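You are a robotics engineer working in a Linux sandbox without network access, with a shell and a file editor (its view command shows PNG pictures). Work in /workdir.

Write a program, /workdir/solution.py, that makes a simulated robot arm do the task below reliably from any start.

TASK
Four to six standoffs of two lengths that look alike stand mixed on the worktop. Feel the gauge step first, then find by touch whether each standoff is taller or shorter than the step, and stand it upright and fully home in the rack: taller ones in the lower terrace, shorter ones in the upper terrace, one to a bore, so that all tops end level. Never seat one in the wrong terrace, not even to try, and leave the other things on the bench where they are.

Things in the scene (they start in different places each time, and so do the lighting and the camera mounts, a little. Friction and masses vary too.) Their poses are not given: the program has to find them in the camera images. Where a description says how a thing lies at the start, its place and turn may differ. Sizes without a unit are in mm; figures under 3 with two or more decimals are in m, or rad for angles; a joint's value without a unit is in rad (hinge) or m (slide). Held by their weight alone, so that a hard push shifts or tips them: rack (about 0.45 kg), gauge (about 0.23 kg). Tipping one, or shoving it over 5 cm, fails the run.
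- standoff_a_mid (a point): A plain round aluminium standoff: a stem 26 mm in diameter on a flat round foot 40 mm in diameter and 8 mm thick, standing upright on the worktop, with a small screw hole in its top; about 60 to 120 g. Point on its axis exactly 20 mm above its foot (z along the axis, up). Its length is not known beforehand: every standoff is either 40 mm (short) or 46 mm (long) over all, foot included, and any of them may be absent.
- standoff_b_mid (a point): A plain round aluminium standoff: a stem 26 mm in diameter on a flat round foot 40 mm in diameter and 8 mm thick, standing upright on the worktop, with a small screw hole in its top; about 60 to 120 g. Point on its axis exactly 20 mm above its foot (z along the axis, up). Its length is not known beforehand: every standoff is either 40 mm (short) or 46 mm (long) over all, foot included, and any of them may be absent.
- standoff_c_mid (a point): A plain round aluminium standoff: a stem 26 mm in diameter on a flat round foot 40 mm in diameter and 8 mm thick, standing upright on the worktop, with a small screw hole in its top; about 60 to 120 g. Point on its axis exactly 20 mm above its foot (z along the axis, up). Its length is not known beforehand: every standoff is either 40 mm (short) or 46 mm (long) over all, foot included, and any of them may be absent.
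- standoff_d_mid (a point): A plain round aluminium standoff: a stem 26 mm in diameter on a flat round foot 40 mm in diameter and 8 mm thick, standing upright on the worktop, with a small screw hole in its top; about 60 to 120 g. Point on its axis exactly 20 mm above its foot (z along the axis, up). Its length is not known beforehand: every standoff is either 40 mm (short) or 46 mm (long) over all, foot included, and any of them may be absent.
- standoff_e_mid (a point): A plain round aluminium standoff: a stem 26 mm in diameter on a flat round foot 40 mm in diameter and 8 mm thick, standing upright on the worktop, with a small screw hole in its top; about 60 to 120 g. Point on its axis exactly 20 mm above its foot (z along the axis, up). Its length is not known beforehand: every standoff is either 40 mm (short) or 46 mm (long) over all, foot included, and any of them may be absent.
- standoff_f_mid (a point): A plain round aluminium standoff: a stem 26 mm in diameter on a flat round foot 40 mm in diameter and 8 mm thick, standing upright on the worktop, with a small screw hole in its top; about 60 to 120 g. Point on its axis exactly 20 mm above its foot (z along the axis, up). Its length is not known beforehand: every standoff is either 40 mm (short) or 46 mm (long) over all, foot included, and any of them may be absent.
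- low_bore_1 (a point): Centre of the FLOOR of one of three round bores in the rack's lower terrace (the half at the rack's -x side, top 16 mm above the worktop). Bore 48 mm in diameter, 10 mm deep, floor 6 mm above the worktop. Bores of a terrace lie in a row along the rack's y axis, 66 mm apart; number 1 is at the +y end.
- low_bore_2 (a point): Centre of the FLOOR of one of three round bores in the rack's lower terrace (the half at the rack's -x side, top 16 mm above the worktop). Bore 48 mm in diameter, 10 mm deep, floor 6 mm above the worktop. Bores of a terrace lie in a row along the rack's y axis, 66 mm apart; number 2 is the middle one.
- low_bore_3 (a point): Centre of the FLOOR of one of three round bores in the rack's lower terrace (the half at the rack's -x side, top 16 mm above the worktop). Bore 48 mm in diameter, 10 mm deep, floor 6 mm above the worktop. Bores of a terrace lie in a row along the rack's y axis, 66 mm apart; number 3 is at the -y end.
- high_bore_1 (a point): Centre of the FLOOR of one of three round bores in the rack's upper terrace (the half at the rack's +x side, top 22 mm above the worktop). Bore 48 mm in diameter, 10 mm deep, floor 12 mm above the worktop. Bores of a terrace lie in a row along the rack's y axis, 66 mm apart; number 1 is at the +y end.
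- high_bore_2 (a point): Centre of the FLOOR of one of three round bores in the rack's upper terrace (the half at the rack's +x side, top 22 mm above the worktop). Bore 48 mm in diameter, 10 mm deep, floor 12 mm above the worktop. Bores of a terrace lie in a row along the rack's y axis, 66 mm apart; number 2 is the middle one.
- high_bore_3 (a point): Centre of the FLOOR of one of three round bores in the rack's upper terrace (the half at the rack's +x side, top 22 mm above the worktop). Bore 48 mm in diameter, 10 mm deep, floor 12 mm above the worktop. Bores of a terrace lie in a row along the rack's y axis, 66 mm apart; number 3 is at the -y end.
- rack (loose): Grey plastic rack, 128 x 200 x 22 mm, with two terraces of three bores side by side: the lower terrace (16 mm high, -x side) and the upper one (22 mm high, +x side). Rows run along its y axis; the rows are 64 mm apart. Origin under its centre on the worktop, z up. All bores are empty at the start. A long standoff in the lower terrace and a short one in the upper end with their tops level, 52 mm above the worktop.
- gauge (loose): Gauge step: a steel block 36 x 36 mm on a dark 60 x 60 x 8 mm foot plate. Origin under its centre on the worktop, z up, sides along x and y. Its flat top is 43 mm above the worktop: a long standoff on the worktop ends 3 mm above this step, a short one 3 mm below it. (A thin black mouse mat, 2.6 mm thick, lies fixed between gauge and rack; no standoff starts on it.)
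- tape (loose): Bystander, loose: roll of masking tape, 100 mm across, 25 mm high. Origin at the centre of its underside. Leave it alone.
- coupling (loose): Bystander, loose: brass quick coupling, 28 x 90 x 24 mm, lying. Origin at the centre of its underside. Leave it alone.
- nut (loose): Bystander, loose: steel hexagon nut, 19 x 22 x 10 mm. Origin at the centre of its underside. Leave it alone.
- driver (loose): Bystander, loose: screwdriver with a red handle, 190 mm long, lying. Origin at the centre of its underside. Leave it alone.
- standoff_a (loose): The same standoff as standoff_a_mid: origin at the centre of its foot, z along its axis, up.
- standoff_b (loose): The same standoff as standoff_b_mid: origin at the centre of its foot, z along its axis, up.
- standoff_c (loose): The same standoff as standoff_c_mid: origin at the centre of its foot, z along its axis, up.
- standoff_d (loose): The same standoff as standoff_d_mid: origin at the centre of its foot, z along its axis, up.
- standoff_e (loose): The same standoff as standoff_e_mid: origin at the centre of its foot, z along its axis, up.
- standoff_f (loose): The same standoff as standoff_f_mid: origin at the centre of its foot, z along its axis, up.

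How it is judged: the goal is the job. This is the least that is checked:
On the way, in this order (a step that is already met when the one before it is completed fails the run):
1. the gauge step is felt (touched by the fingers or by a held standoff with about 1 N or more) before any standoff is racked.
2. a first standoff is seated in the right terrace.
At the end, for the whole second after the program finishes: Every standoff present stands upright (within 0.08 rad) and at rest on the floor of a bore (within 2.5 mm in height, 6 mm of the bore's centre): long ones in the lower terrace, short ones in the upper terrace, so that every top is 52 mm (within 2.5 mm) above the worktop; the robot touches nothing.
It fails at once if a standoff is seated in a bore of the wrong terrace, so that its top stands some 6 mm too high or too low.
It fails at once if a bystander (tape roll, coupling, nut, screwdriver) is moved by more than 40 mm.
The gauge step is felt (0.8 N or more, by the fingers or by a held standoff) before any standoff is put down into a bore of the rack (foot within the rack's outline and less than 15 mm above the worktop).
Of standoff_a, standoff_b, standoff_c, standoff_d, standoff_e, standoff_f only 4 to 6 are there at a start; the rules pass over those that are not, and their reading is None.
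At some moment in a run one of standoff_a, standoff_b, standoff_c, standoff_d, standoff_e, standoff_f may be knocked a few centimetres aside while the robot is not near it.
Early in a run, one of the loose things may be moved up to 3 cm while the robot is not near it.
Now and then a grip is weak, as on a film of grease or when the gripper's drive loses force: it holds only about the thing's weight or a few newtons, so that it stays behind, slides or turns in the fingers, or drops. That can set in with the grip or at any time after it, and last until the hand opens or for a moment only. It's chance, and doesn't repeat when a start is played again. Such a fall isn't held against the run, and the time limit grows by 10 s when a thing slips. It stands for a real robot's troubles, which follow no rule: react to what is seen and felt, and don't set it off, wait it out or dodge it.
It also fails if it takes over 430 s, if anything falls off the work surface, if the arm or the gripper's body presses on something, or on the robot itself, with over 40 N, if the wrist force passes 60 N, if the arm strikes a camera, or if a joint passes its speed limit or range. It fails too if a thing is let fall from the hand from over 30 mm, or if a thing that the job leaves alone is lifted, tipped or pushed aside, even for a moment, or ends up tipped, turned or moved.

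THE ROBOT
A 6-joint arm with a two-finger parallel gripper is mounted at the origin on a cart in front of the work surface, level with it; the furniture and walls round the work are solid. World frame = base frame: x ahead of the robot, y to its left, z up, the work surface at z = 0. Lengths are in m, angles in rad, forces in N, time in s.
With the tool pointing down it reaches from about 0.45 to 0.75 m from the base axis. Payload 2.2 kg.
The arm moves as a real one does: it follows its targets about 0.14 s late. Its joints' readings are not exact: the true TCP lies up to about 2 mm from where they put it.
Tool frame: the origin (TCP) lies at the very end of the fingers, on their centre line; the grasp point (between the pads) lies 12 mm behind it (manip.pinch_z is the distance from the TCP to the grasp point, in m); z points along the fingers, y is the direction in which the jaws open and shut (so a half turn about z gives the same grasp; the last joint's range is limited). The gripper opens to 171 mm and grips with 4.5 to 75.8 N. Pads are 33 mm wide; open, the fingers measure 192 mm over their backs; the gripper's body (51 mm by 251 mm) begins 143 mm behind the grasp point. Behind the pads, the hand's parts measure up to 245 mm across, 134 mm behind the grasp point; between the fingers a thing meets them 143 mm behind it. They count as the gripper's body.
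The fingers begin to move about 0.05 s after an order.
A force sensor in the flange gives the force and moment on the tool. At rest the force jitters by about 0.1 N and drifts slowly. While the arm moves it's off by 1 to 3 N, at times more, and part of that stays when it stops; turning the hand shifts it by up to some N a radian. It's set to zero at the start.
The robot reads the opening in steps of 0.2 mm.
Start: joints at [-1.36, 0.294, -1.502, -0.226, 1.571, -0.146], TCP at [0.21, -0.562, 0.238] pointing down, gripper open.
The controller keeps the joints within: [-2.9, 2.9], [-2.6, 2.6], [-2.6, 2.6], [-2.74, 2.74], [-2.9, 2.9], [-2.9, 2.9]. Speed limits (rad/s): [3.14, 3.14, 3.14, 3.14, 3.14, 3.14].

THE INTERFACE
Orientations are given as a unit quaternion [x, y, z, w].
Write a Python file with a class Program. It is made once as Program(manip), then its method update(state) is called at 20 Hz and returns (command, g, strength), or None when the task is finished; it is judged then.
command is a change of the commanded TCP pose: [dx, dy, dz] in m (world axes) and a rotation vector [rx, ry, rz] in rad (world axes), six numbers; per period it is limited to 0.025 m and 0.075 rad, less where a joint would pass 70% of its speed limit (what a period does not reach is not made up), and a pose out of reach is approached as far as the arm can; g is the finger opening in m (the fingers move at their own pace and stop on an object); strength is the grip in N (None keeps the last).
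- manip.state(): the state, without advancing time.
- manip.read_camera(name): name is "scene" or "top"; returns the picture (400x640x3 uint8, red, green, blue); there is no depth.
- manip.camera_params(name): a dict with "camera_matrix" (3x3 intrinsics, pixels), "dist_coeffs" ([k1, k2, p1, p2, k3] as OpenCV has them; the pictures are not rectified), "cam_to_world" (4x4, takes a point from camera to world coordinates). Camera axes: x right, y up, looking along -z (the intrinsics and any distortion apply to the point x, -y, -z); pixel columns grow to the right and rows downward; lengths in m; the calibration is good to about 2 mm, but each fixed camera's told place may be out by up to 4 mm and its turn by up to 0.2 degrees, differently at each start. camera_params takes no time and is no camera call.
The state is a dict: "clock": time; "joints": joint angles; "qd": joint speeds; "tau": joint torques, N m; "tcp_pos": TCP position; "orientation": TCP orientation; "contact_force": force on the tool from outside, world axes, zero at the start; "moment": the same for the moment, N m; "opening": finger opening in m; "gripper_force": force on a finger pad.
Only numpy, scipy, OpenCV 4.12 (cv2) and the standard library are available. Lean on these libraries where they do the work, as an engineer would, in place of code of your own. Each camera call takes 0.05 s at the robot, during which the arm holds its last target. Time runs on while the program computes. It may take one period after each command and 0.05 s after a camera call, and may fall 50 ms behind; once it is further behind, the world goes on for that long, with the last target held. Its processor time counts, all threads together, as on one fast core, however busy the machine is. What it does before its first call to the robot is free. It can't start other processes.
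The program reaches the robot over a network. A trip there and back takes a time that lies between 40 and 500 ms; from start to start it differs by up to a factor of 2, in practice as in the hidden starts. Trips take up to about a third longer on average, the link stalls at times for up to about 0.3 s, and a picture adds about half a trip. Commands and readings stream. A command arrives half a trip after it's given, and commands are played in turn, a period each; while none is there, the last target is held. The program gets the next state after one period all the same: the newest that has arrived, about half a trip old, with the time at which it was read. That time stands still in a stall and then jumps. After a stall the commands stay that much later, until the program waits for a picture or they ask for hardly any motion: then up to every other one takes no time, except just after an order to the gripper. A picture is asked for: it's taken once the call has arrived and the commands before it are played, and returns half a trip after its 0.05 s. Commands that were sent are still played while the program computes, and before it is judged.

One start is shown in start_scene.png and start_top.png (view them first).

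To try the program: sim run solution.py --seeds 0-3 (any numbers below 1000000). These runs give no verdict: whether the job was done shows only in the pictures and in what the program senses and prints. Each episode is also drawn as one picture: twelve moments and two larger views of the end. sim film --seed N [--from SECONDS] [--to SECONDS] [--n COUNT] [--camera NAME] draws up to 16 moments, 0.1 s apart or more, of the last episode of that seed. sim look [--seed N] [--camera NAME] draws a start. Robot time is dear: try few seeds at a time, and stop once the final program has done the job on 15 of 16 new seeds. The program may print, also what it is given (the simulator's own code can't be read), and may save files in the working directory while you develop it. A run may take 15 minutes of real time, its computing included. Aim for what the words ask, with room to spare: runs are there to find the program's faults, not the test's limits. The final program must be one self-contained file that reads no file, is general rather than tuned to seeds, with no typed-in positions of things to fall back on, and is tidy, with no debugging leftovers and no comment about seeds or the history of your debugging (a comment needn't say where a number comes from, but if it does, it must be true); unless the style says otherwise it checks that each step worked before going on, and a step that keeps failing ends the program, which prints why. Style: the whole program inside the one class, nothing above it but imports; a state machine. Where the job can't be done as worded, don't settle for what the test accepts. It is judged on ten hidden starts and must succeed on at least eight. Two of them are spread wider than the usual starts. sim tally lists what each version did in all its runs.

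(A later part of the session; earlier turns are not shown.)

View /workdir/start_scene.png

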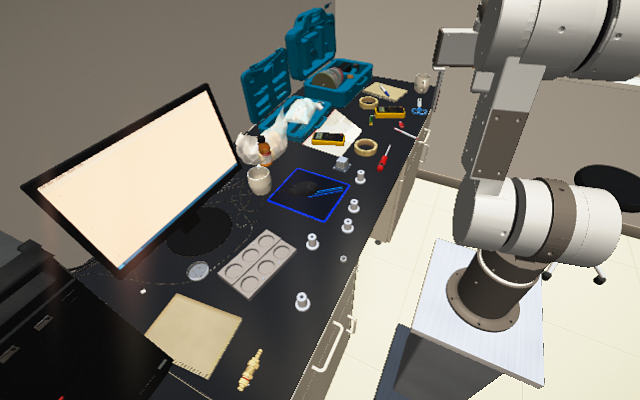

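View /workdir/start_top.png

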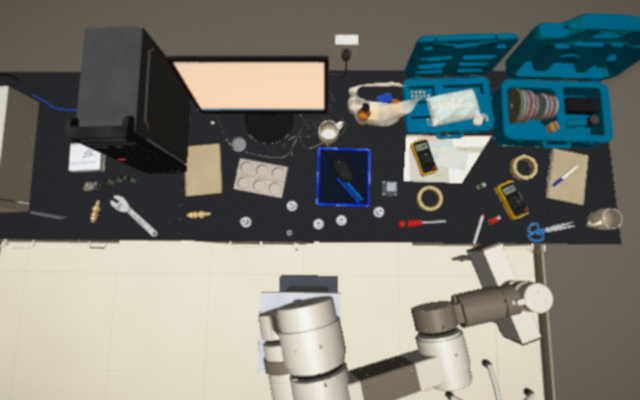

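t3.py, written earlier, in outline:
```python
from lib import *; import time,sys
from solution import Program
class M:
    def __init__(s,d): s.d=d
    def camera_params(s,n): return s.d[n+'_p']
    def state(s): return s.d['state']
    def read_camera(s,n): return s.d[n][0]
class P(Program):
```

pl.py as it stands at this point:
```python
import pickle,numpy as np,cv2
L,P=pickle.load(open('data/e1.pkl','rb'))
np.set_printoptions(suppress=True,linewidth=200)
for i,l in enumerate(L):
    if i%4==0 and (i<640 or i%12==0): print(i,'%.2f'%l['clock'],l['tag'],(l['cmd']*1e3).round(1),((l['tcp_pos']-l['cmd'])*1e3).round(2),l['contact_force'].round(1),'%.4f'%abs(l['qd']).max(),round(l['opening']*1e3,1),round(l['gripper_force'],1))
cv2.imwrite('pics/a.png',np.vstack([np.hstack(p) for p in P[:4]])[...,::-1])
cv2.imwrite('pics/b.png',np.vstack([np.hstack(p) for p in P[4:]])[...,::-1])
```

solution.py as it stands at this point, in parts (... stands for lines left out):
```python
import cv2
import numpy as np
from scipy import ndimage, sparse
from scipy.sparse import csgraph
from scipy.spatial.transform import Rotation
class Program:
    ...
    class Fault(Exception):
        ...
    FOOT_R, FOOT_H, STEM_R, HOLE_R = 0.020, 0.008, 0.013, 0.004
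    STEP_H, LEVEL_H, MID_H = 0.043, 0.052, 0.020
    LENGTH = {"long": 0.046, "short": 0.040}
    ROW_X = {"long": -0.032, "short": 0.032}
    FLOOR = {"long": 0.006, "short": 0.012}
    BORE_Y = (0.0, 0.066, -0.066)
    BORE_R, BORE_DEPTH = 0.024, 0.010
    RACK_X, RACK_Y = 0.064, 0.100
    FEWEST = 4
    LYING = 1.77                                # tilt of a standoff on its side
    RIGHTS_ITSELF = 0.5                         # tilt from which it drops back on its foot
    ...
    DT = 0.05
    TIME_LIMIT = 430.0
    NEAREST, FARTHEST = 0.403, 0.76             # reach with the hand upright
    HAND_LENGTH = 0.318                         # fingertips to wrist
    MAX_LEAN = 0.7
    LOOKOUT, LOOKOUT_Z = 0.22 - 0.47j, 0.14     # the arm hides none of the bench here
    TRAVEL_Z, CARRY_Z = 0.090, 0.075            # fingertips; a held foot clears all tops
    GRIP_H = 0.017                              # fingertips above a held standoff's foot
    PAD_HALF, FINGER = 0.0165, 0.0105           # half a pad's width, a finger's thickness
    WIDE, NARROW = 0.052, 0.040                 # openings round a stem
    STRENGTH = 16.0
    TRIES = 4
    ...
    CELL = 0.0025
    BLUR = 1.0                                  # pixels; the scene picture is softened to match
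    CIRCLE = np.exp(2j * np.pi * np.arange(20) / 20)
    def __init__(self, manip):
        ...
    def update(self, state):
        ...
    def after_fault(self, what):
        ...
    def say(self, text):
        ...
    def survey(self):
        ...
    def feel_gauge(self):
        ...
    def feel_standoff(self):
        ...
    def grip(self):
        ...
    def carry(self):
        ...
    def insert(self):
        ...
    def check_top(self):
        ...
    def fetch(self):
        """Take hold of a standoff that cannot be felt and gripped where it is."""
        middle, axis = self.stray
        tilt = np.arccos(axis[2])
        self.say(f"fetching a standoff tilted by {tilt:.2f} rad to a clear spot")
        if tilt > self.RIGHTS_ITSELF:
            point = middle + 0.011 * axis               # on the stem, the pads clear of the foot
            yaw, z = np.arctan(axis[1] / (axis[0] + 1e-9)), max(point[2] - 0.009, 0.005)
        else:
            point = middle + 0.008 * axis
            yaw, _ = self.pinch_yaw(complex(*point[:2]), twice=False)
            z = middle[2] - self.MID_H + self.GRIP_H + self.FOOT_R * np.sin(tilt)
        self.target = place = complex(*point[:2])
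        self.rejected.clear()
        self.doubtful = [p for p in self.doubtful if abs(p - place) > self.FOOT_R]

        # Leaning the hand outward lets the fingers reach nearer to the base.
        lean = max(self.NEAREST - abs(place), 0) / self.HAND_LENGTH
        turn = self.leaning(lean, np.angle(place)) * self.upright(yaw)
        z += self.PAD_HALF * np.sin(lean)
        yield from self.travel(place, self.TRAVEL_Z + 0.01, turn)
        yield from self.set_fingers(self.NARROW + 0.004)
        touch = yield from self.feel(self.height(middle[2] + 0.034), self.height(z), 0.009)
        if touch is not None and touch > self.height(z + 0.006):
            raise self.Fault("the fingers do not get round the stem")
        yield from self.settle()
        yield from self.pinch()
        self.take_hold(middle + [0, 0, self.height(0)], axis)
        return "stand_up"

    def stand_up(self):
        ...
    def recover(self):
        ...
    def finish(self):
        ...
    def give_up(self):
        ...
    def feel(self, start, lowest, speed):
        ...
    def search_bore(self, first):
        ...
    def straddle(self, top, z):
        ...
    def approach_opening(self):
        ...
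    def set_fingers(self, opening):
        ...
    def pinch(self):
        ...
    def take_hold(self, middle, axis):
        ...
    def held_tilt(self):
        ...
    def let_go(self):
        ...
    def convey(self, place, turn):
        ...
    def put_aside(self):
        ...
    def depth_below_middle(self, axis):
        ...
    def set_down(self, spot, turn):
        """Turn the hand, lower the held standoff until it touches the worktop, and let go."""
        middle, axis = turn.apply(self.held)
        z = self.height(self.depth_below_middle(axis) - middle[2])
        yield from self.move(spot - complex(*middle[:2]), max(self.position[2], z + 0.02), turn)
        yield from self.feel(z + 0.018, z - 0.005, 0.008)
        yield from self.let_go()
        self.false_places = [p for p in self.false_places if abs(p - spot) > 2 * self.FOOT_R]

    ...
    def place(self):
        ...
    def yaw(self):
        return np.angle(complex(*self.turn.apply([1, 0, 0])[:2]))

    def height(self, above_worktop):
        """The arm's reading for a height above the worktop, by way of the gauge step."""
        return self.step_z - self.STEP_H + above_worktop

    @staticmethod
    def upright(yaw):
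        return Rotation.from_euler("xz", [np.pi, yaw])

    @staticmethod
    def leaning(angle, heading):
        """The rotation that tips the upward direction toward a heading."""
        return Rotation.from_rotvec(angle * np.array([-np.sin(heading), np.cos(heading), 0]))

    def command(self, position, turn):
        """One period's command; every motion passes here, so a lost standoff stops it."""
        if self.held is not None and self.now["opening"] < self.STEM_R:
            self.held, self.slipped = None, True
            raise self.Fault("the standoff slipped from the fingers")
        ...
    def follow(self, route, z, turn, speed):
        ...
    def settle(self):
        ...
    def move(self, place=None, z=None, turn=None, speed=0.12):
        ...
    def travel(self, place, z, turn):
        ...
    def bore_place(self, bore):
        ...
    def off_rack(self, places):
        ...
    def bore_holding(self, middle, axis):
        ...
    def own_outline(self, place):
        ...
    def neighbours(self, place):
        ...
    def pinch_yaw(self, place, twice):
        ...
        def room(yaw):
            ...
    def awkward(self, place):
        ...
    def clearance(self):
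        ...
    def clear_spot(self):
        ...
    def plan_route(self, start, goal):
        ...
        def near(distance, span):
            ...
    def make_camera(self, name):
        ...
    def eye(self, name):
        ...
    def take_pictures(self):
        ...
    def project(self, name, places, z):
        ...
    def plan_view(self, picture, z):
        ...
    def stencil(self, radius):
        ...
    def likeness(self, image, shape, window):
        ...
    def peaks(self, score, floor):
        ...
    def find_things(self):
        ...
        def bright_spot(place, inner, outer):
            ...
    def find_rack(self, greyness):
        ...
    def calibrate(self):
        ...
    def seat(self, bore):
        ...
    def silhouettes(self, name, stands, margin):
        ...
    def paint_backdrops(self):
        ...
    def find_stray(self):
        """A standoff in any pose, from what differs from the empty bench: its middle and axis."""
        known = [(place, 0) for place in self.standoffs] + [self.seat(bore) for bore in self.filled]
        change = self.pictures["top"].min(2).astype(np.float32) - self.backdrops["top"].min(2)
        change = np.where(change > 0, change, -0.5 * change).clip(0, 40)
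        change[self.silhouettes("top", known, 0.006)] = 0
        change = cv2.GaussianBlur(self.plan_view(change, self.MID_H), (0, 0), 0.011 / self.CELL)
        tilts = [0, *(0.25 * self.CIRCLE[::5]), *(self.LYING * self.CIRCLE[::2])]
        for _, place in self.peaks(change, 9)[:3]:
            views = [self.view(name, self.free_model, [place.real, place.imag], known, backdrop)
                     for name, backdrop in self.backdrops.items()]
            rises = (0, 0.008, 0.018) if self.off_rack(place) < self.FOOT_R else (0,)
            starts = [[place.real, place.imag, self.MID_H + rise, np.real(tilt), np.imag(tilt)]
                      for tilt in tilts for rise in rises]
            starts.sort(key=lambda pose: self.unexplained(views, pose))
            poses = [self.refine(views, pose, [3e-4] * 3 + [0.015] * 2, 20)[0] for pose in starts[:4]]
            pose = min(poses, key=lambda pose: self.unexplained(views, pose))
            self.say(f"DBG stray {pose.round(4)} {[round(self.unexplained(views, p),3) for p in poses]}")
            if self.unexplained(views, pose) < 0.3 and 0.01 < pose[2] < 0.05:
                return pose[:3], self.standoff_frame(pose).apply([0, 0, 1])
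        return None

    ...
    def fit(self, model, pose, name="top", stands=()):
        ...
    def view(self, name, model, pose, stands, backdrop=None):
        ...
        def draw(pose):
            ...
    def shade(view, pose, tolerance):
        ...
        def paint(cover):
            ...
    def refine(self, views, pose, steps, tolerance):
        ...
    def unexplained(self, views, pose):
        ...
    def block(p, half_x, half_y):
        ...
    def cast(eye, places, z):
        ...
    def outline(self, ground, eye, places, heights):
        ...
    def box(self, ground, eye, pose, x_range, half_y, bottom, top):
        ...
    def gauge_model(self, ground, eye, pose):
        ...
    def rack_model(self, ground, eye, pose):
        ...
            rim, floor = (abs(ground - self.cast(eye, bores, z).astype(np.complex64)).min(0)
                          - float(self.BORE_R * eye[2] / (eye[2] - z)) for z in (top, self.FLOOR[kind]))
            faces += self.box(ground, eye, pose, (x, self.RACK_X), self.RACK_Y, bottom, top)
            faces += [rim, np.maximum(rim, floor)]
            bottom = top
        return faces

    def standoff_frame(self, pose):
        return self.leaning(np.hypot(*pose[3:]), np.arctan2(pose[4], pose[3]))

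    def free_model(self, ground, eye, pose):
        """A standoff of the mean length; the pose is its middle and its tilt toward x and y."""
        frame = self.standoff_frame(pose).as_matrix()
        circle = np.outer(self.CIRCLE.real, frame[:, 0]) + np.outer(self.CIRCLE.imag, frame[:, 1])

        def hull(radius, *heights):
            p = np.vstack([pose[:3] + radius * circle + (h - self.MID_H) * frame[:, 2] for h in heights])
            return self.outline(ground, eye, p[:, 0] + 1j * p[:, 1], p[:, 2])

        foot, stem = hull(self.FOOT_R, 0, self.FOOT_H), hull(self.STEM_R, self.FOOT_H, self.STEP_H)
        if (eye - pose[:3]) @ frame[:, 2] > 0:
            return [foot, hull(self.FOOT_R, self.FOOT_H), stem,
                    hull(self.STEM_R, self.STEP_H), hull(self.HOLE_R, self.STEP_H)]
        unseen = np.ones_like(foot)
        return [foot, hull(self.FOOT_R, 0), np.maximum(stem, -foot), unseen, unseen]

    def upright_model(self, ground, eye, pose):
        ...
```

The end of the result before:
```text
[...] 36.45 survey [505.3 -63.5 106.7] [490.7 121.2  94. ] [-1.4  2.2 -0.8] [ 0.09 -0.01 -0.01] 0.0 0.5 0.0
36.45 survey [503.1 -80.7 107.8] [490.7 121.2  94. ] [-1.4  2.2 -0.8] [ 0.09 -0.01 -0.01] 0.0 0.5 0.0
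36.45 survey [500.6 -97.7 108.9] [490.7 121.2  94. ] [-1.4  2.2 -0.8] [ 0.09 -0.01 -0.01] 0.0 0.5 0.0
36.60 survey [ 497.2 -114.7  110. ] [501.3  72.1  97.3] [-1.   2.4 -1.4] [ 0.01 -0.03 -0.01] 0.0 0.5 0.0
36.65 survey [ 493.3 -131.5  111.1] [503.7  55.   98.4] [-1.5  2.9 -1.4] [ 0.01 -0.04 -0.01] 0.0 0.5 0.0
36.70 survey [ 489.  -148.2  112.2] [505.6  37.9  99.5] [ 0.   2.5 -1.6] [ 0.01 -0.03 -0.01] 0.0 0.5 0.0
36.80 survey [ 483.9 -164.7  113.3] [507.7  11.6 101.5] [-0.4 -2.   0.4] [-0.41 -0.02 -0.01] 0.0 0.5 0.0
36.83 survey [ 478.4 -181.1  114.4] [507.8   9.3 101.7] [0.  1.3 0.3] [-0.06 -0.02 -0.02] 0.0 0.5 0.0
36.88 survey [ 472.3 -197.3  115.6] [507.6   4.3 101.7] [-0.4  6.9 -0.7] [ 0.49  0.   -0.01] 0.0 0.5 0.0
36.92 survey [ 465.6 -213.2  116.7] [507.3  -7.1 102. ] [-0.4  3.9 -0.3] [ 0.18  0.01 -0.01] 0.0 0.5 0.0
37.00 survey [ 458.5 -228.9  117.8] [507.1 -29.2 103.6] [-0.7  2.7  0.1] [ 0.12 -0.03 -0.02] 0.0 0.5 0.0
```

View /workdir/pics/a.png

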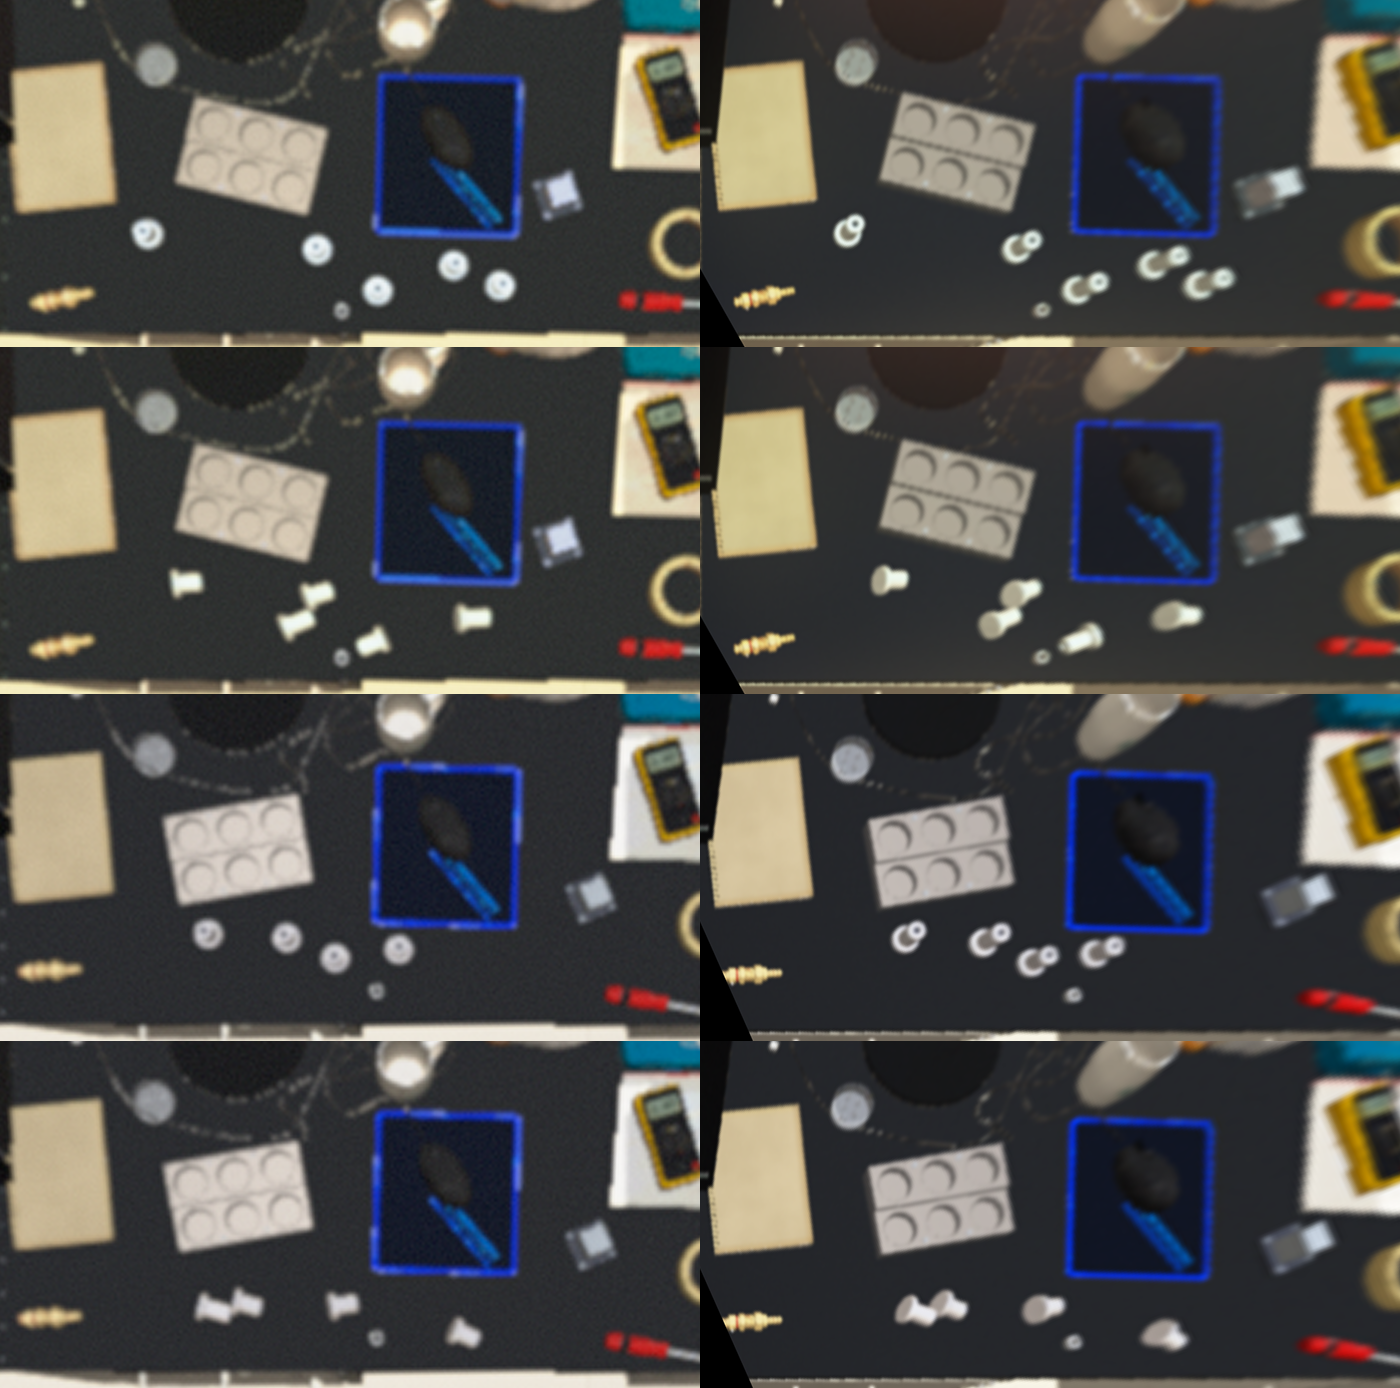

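```bash
cd /workdir; python3 - <<'E'
s=open('solution.py').read()
def rep(a,b):
    global s
    assert s.count(a)==1,(s.count(a),a); s=s.replace(a,b)
rep('''        yield from self.feel(z + 0.018, z - 0.005, 0.008)
''','''        pad_corner = self.PAD_HALF * abs(turn.apply([1, 0, 0])[2])
        yield from self.feel(z + 0.018, max(z - 0.003, self.height(pad_corner + 0.002)), 0.006)
''')
rep('''self.height(middle[2] + 0.034), self.height(z), 0.009)''','''self.height(middle[2] + 0.031), self.height(z), 0.0065)''')
a=s.index('    def free_model('); 
s=s[:a]+'''    def free_model(self, ground, eye, pose, shaded=True):
        """A standoff of the mean length; the pose is its middle and its tilt toward x and y."""
        axis = self.standoff_axis(pose)
        across = np.cross(axis, eye - pose[:3])
        across /= np.linalg.norm(across) + 1e-9
        circle = np.outer(self.CIRCLE.real, across) + np.outer(self.CIRCLE.imag, np.cross(across, axis))

        def hull(radius, *heights, arc=np.s_[:]):
            p = np.vstack([pose[:3] + radius * circle[arc] + (h - self.MID_H) * axis for h in heights])
            return self.outline(ground, eye, p[:, 0] + 1j * p[:, 1], p[:, 2])

        def side(radius, *heights):
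            """A round side, in lengthwise strips if it is to be shaded."""
            return [hull(radius, *heights, arc=np.s_[:end]) for end in ((20, 8, 6, 4) if shaded else (20,))]

        foot, stem = side(self.FOOT_R, 0, self.FOOT_H), side(self.STEM_R, self.FOOT_H, self.STEP_H)
        if (eye - pose[:3]) @ axis > 0:
            return [*foot, hull(self.FOOT_R, self.FOOT_H), *stem,
                    hull(self.STEM_R, self.STEP_H), hull(self.HOLE_R, self.STEP_H)]
        unseen = np.ones_like(foot[0])
        return [*foot, hull(self.FOOT_R, 0), *np.maximum(stem, -foot[0]), unseen, unseen]

    def upright_model(self, ground, eye, pose):
        return self.free_model(ground, eye, np.array([*pose, self.MID_H, 0, 0]), shaded=False)
'''
rep('''    def standoff_frame(self, pose):
        return self.leaning(np.hypot(*pose[3:]), np.arctan2(pose[4], pose[3]))
''','''    @staticmethod
    def standoff_axis(pose):
        tilt = np.hypot(*pose[3:])
        return np.array([*(np.sinc(tilt / np.pi) * np.array(pose[3:])), np.cos(tilt)])
''')
rep('self.standoff_frame(pose).apply([0, 0, 1])','self.standoff_axis(pose)')
open('solution.py','w').write(s)
E
cat > t5.py <<'E'
from t3 import *
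d=load()[0]; ims=[]
for f,idx in [a.split(':') for a in sys.argv[1:]]:
    r=run(f); d=dict(d,**{n+'_p':r['params'][n] for n in r['params']}); p=P(M(d)); p.dbg=[]; print(f)
    for i,(t,pic,sh,fl) in enumerate(r['pics']):
        p.pictures=pic; p.filled=set(fl)
        if i: 
            sh=r['pics'][min(i+1,len(r['pics'])-1)][2]
            for n in sh: p.cameras[n]['shift']=sh[n]
        p.find_things(); p.step_z=.043
        if i<=1: p.paint_backdrops()
        if str(i) in idx.split(','):
            t=time.process_time(); s=p.find_stray(); print(i,len(p.standoffs),s,'%.1f s'%(time.process_time()-t))
            if s is not None:
                a=s[1]; tl=np.arccos(a[2]); pose=np.r_[s[0],a[:2]/np.hypot(*a[:2])*tl]; row=[]
                for n in p.backdrops:
                    v=p.view(n,p.free_model,pose,[],p.backdrops[n])
                    row+=[cv2.resize(x.clip(0,255).astype(np.uint8),(200,200),interpolation=cv2.INTER_NEAREST) for x in (v[0],p.shade(v,pose,50)[1])]
                ims.append(np.hstack(row))
cv2.imwrite('pics/a.png',np.vstack(ims))
E
python3 t5.py data/r_1799223805476.pkl:3,4,7,9,11 data/r_1799224285239:2,5
```

View /workdir/pics/a.png

```text
data/r_1799223805476.pkl
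   1.9 s  DBG stray [ 0.5571  0.1245  0.0219 -0.0522 -1.9548] [np.float64(0.065), np.float64(0.063), np.float64(0.054), np.float64(0.156)]
3 3 (array([0.5571, 0.1245, 0.0219]), array([-0.0247, -0.9266, -0.3753])) 1.4 s
   1.9 s  DBG stray [ 0.5473  0.1221  0.0291  0.1583 -1.9153] [np.float64(0.047), np.float64(0.047), np.float64(0.047), np.float64(0.047)]
4 3 (array([0.5473, 0.1221, 0.0291]), array([ 0.0773, -0.9358, -0.3438])) 1.3 s
   1.9 s  DBG stray [ 0.4801 -0.0144  0.0164 -0.6349 -1.6925] [np.float64(0.01), np.float64(0.065), np.float64(0.074), np.float64(0.011)]
7 2 (array([ 0.4801, -0.0144,  0.0164]), array([-0.3414, -0.9101, -0.2347])) 1.1 s
   1.9 s  DBG stray [ 0.5102 -0.038   0.0173 -0.8636 -1.5706] [np.float64(0.01), np.float64(0.058), np.float64(0.01), np.float64(0.059)]
9 2 (array([ 0.5102, -0.038 ,  0.0173]), array([-0.47  , -0.8549, -0.2197])) 1.0 s
   1.9 s  DBG stray [ 0.5922 -0.0313  0.0164 -0.978  -1.4816] [np.float64(0.01), np.float64(0.01), np.float64(0.049), np.float64(0.049)]
11 2 (array([ 0.5922, -0.0313,  0.0164]), array([-0.5394, -0.8172, -0.2031])) 1.2 s
data/r_1799224285239
   1.9 s  DBG stray [ 0.456   0.131   0.0167 -0.4927 -1.7314] [np.float64(0.01), np.float64(0.072), np.float64(0.061), np.float64(0.083)]
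2 3 (array([0.456 , 0.131 , 0.0167]), array([-0.2665, -0.9366, -0.2273])) 1.3 s
   1.9 s  DBG stray [ 0.4477  0.1524  0.0369 -0.6806  1.5443] [np.float64(0.477), np.float64(0.395), np.float64(0.47), np.float64(0.527)]
   1.9 s  DBG stray [ 0.4474  0.1783  0.019  -0.4043 -1.6   ] [np.float64(0.369), np.float64(0.379), np.float64(0.392), np.float64(0.387)]
   1.9 s  DBG stray [ 0.4542 -0.0123  0.0162  0.3475 -1.8042] [np.float64(0.009), np.float64(0.026), np.float64(0.025), np.float64(0.026)]
5 0 (array([ 0.4542, -0.0123,  0.0162]), array([ 0.1825, -0.9473, -0.2634])) 3.9 s
```

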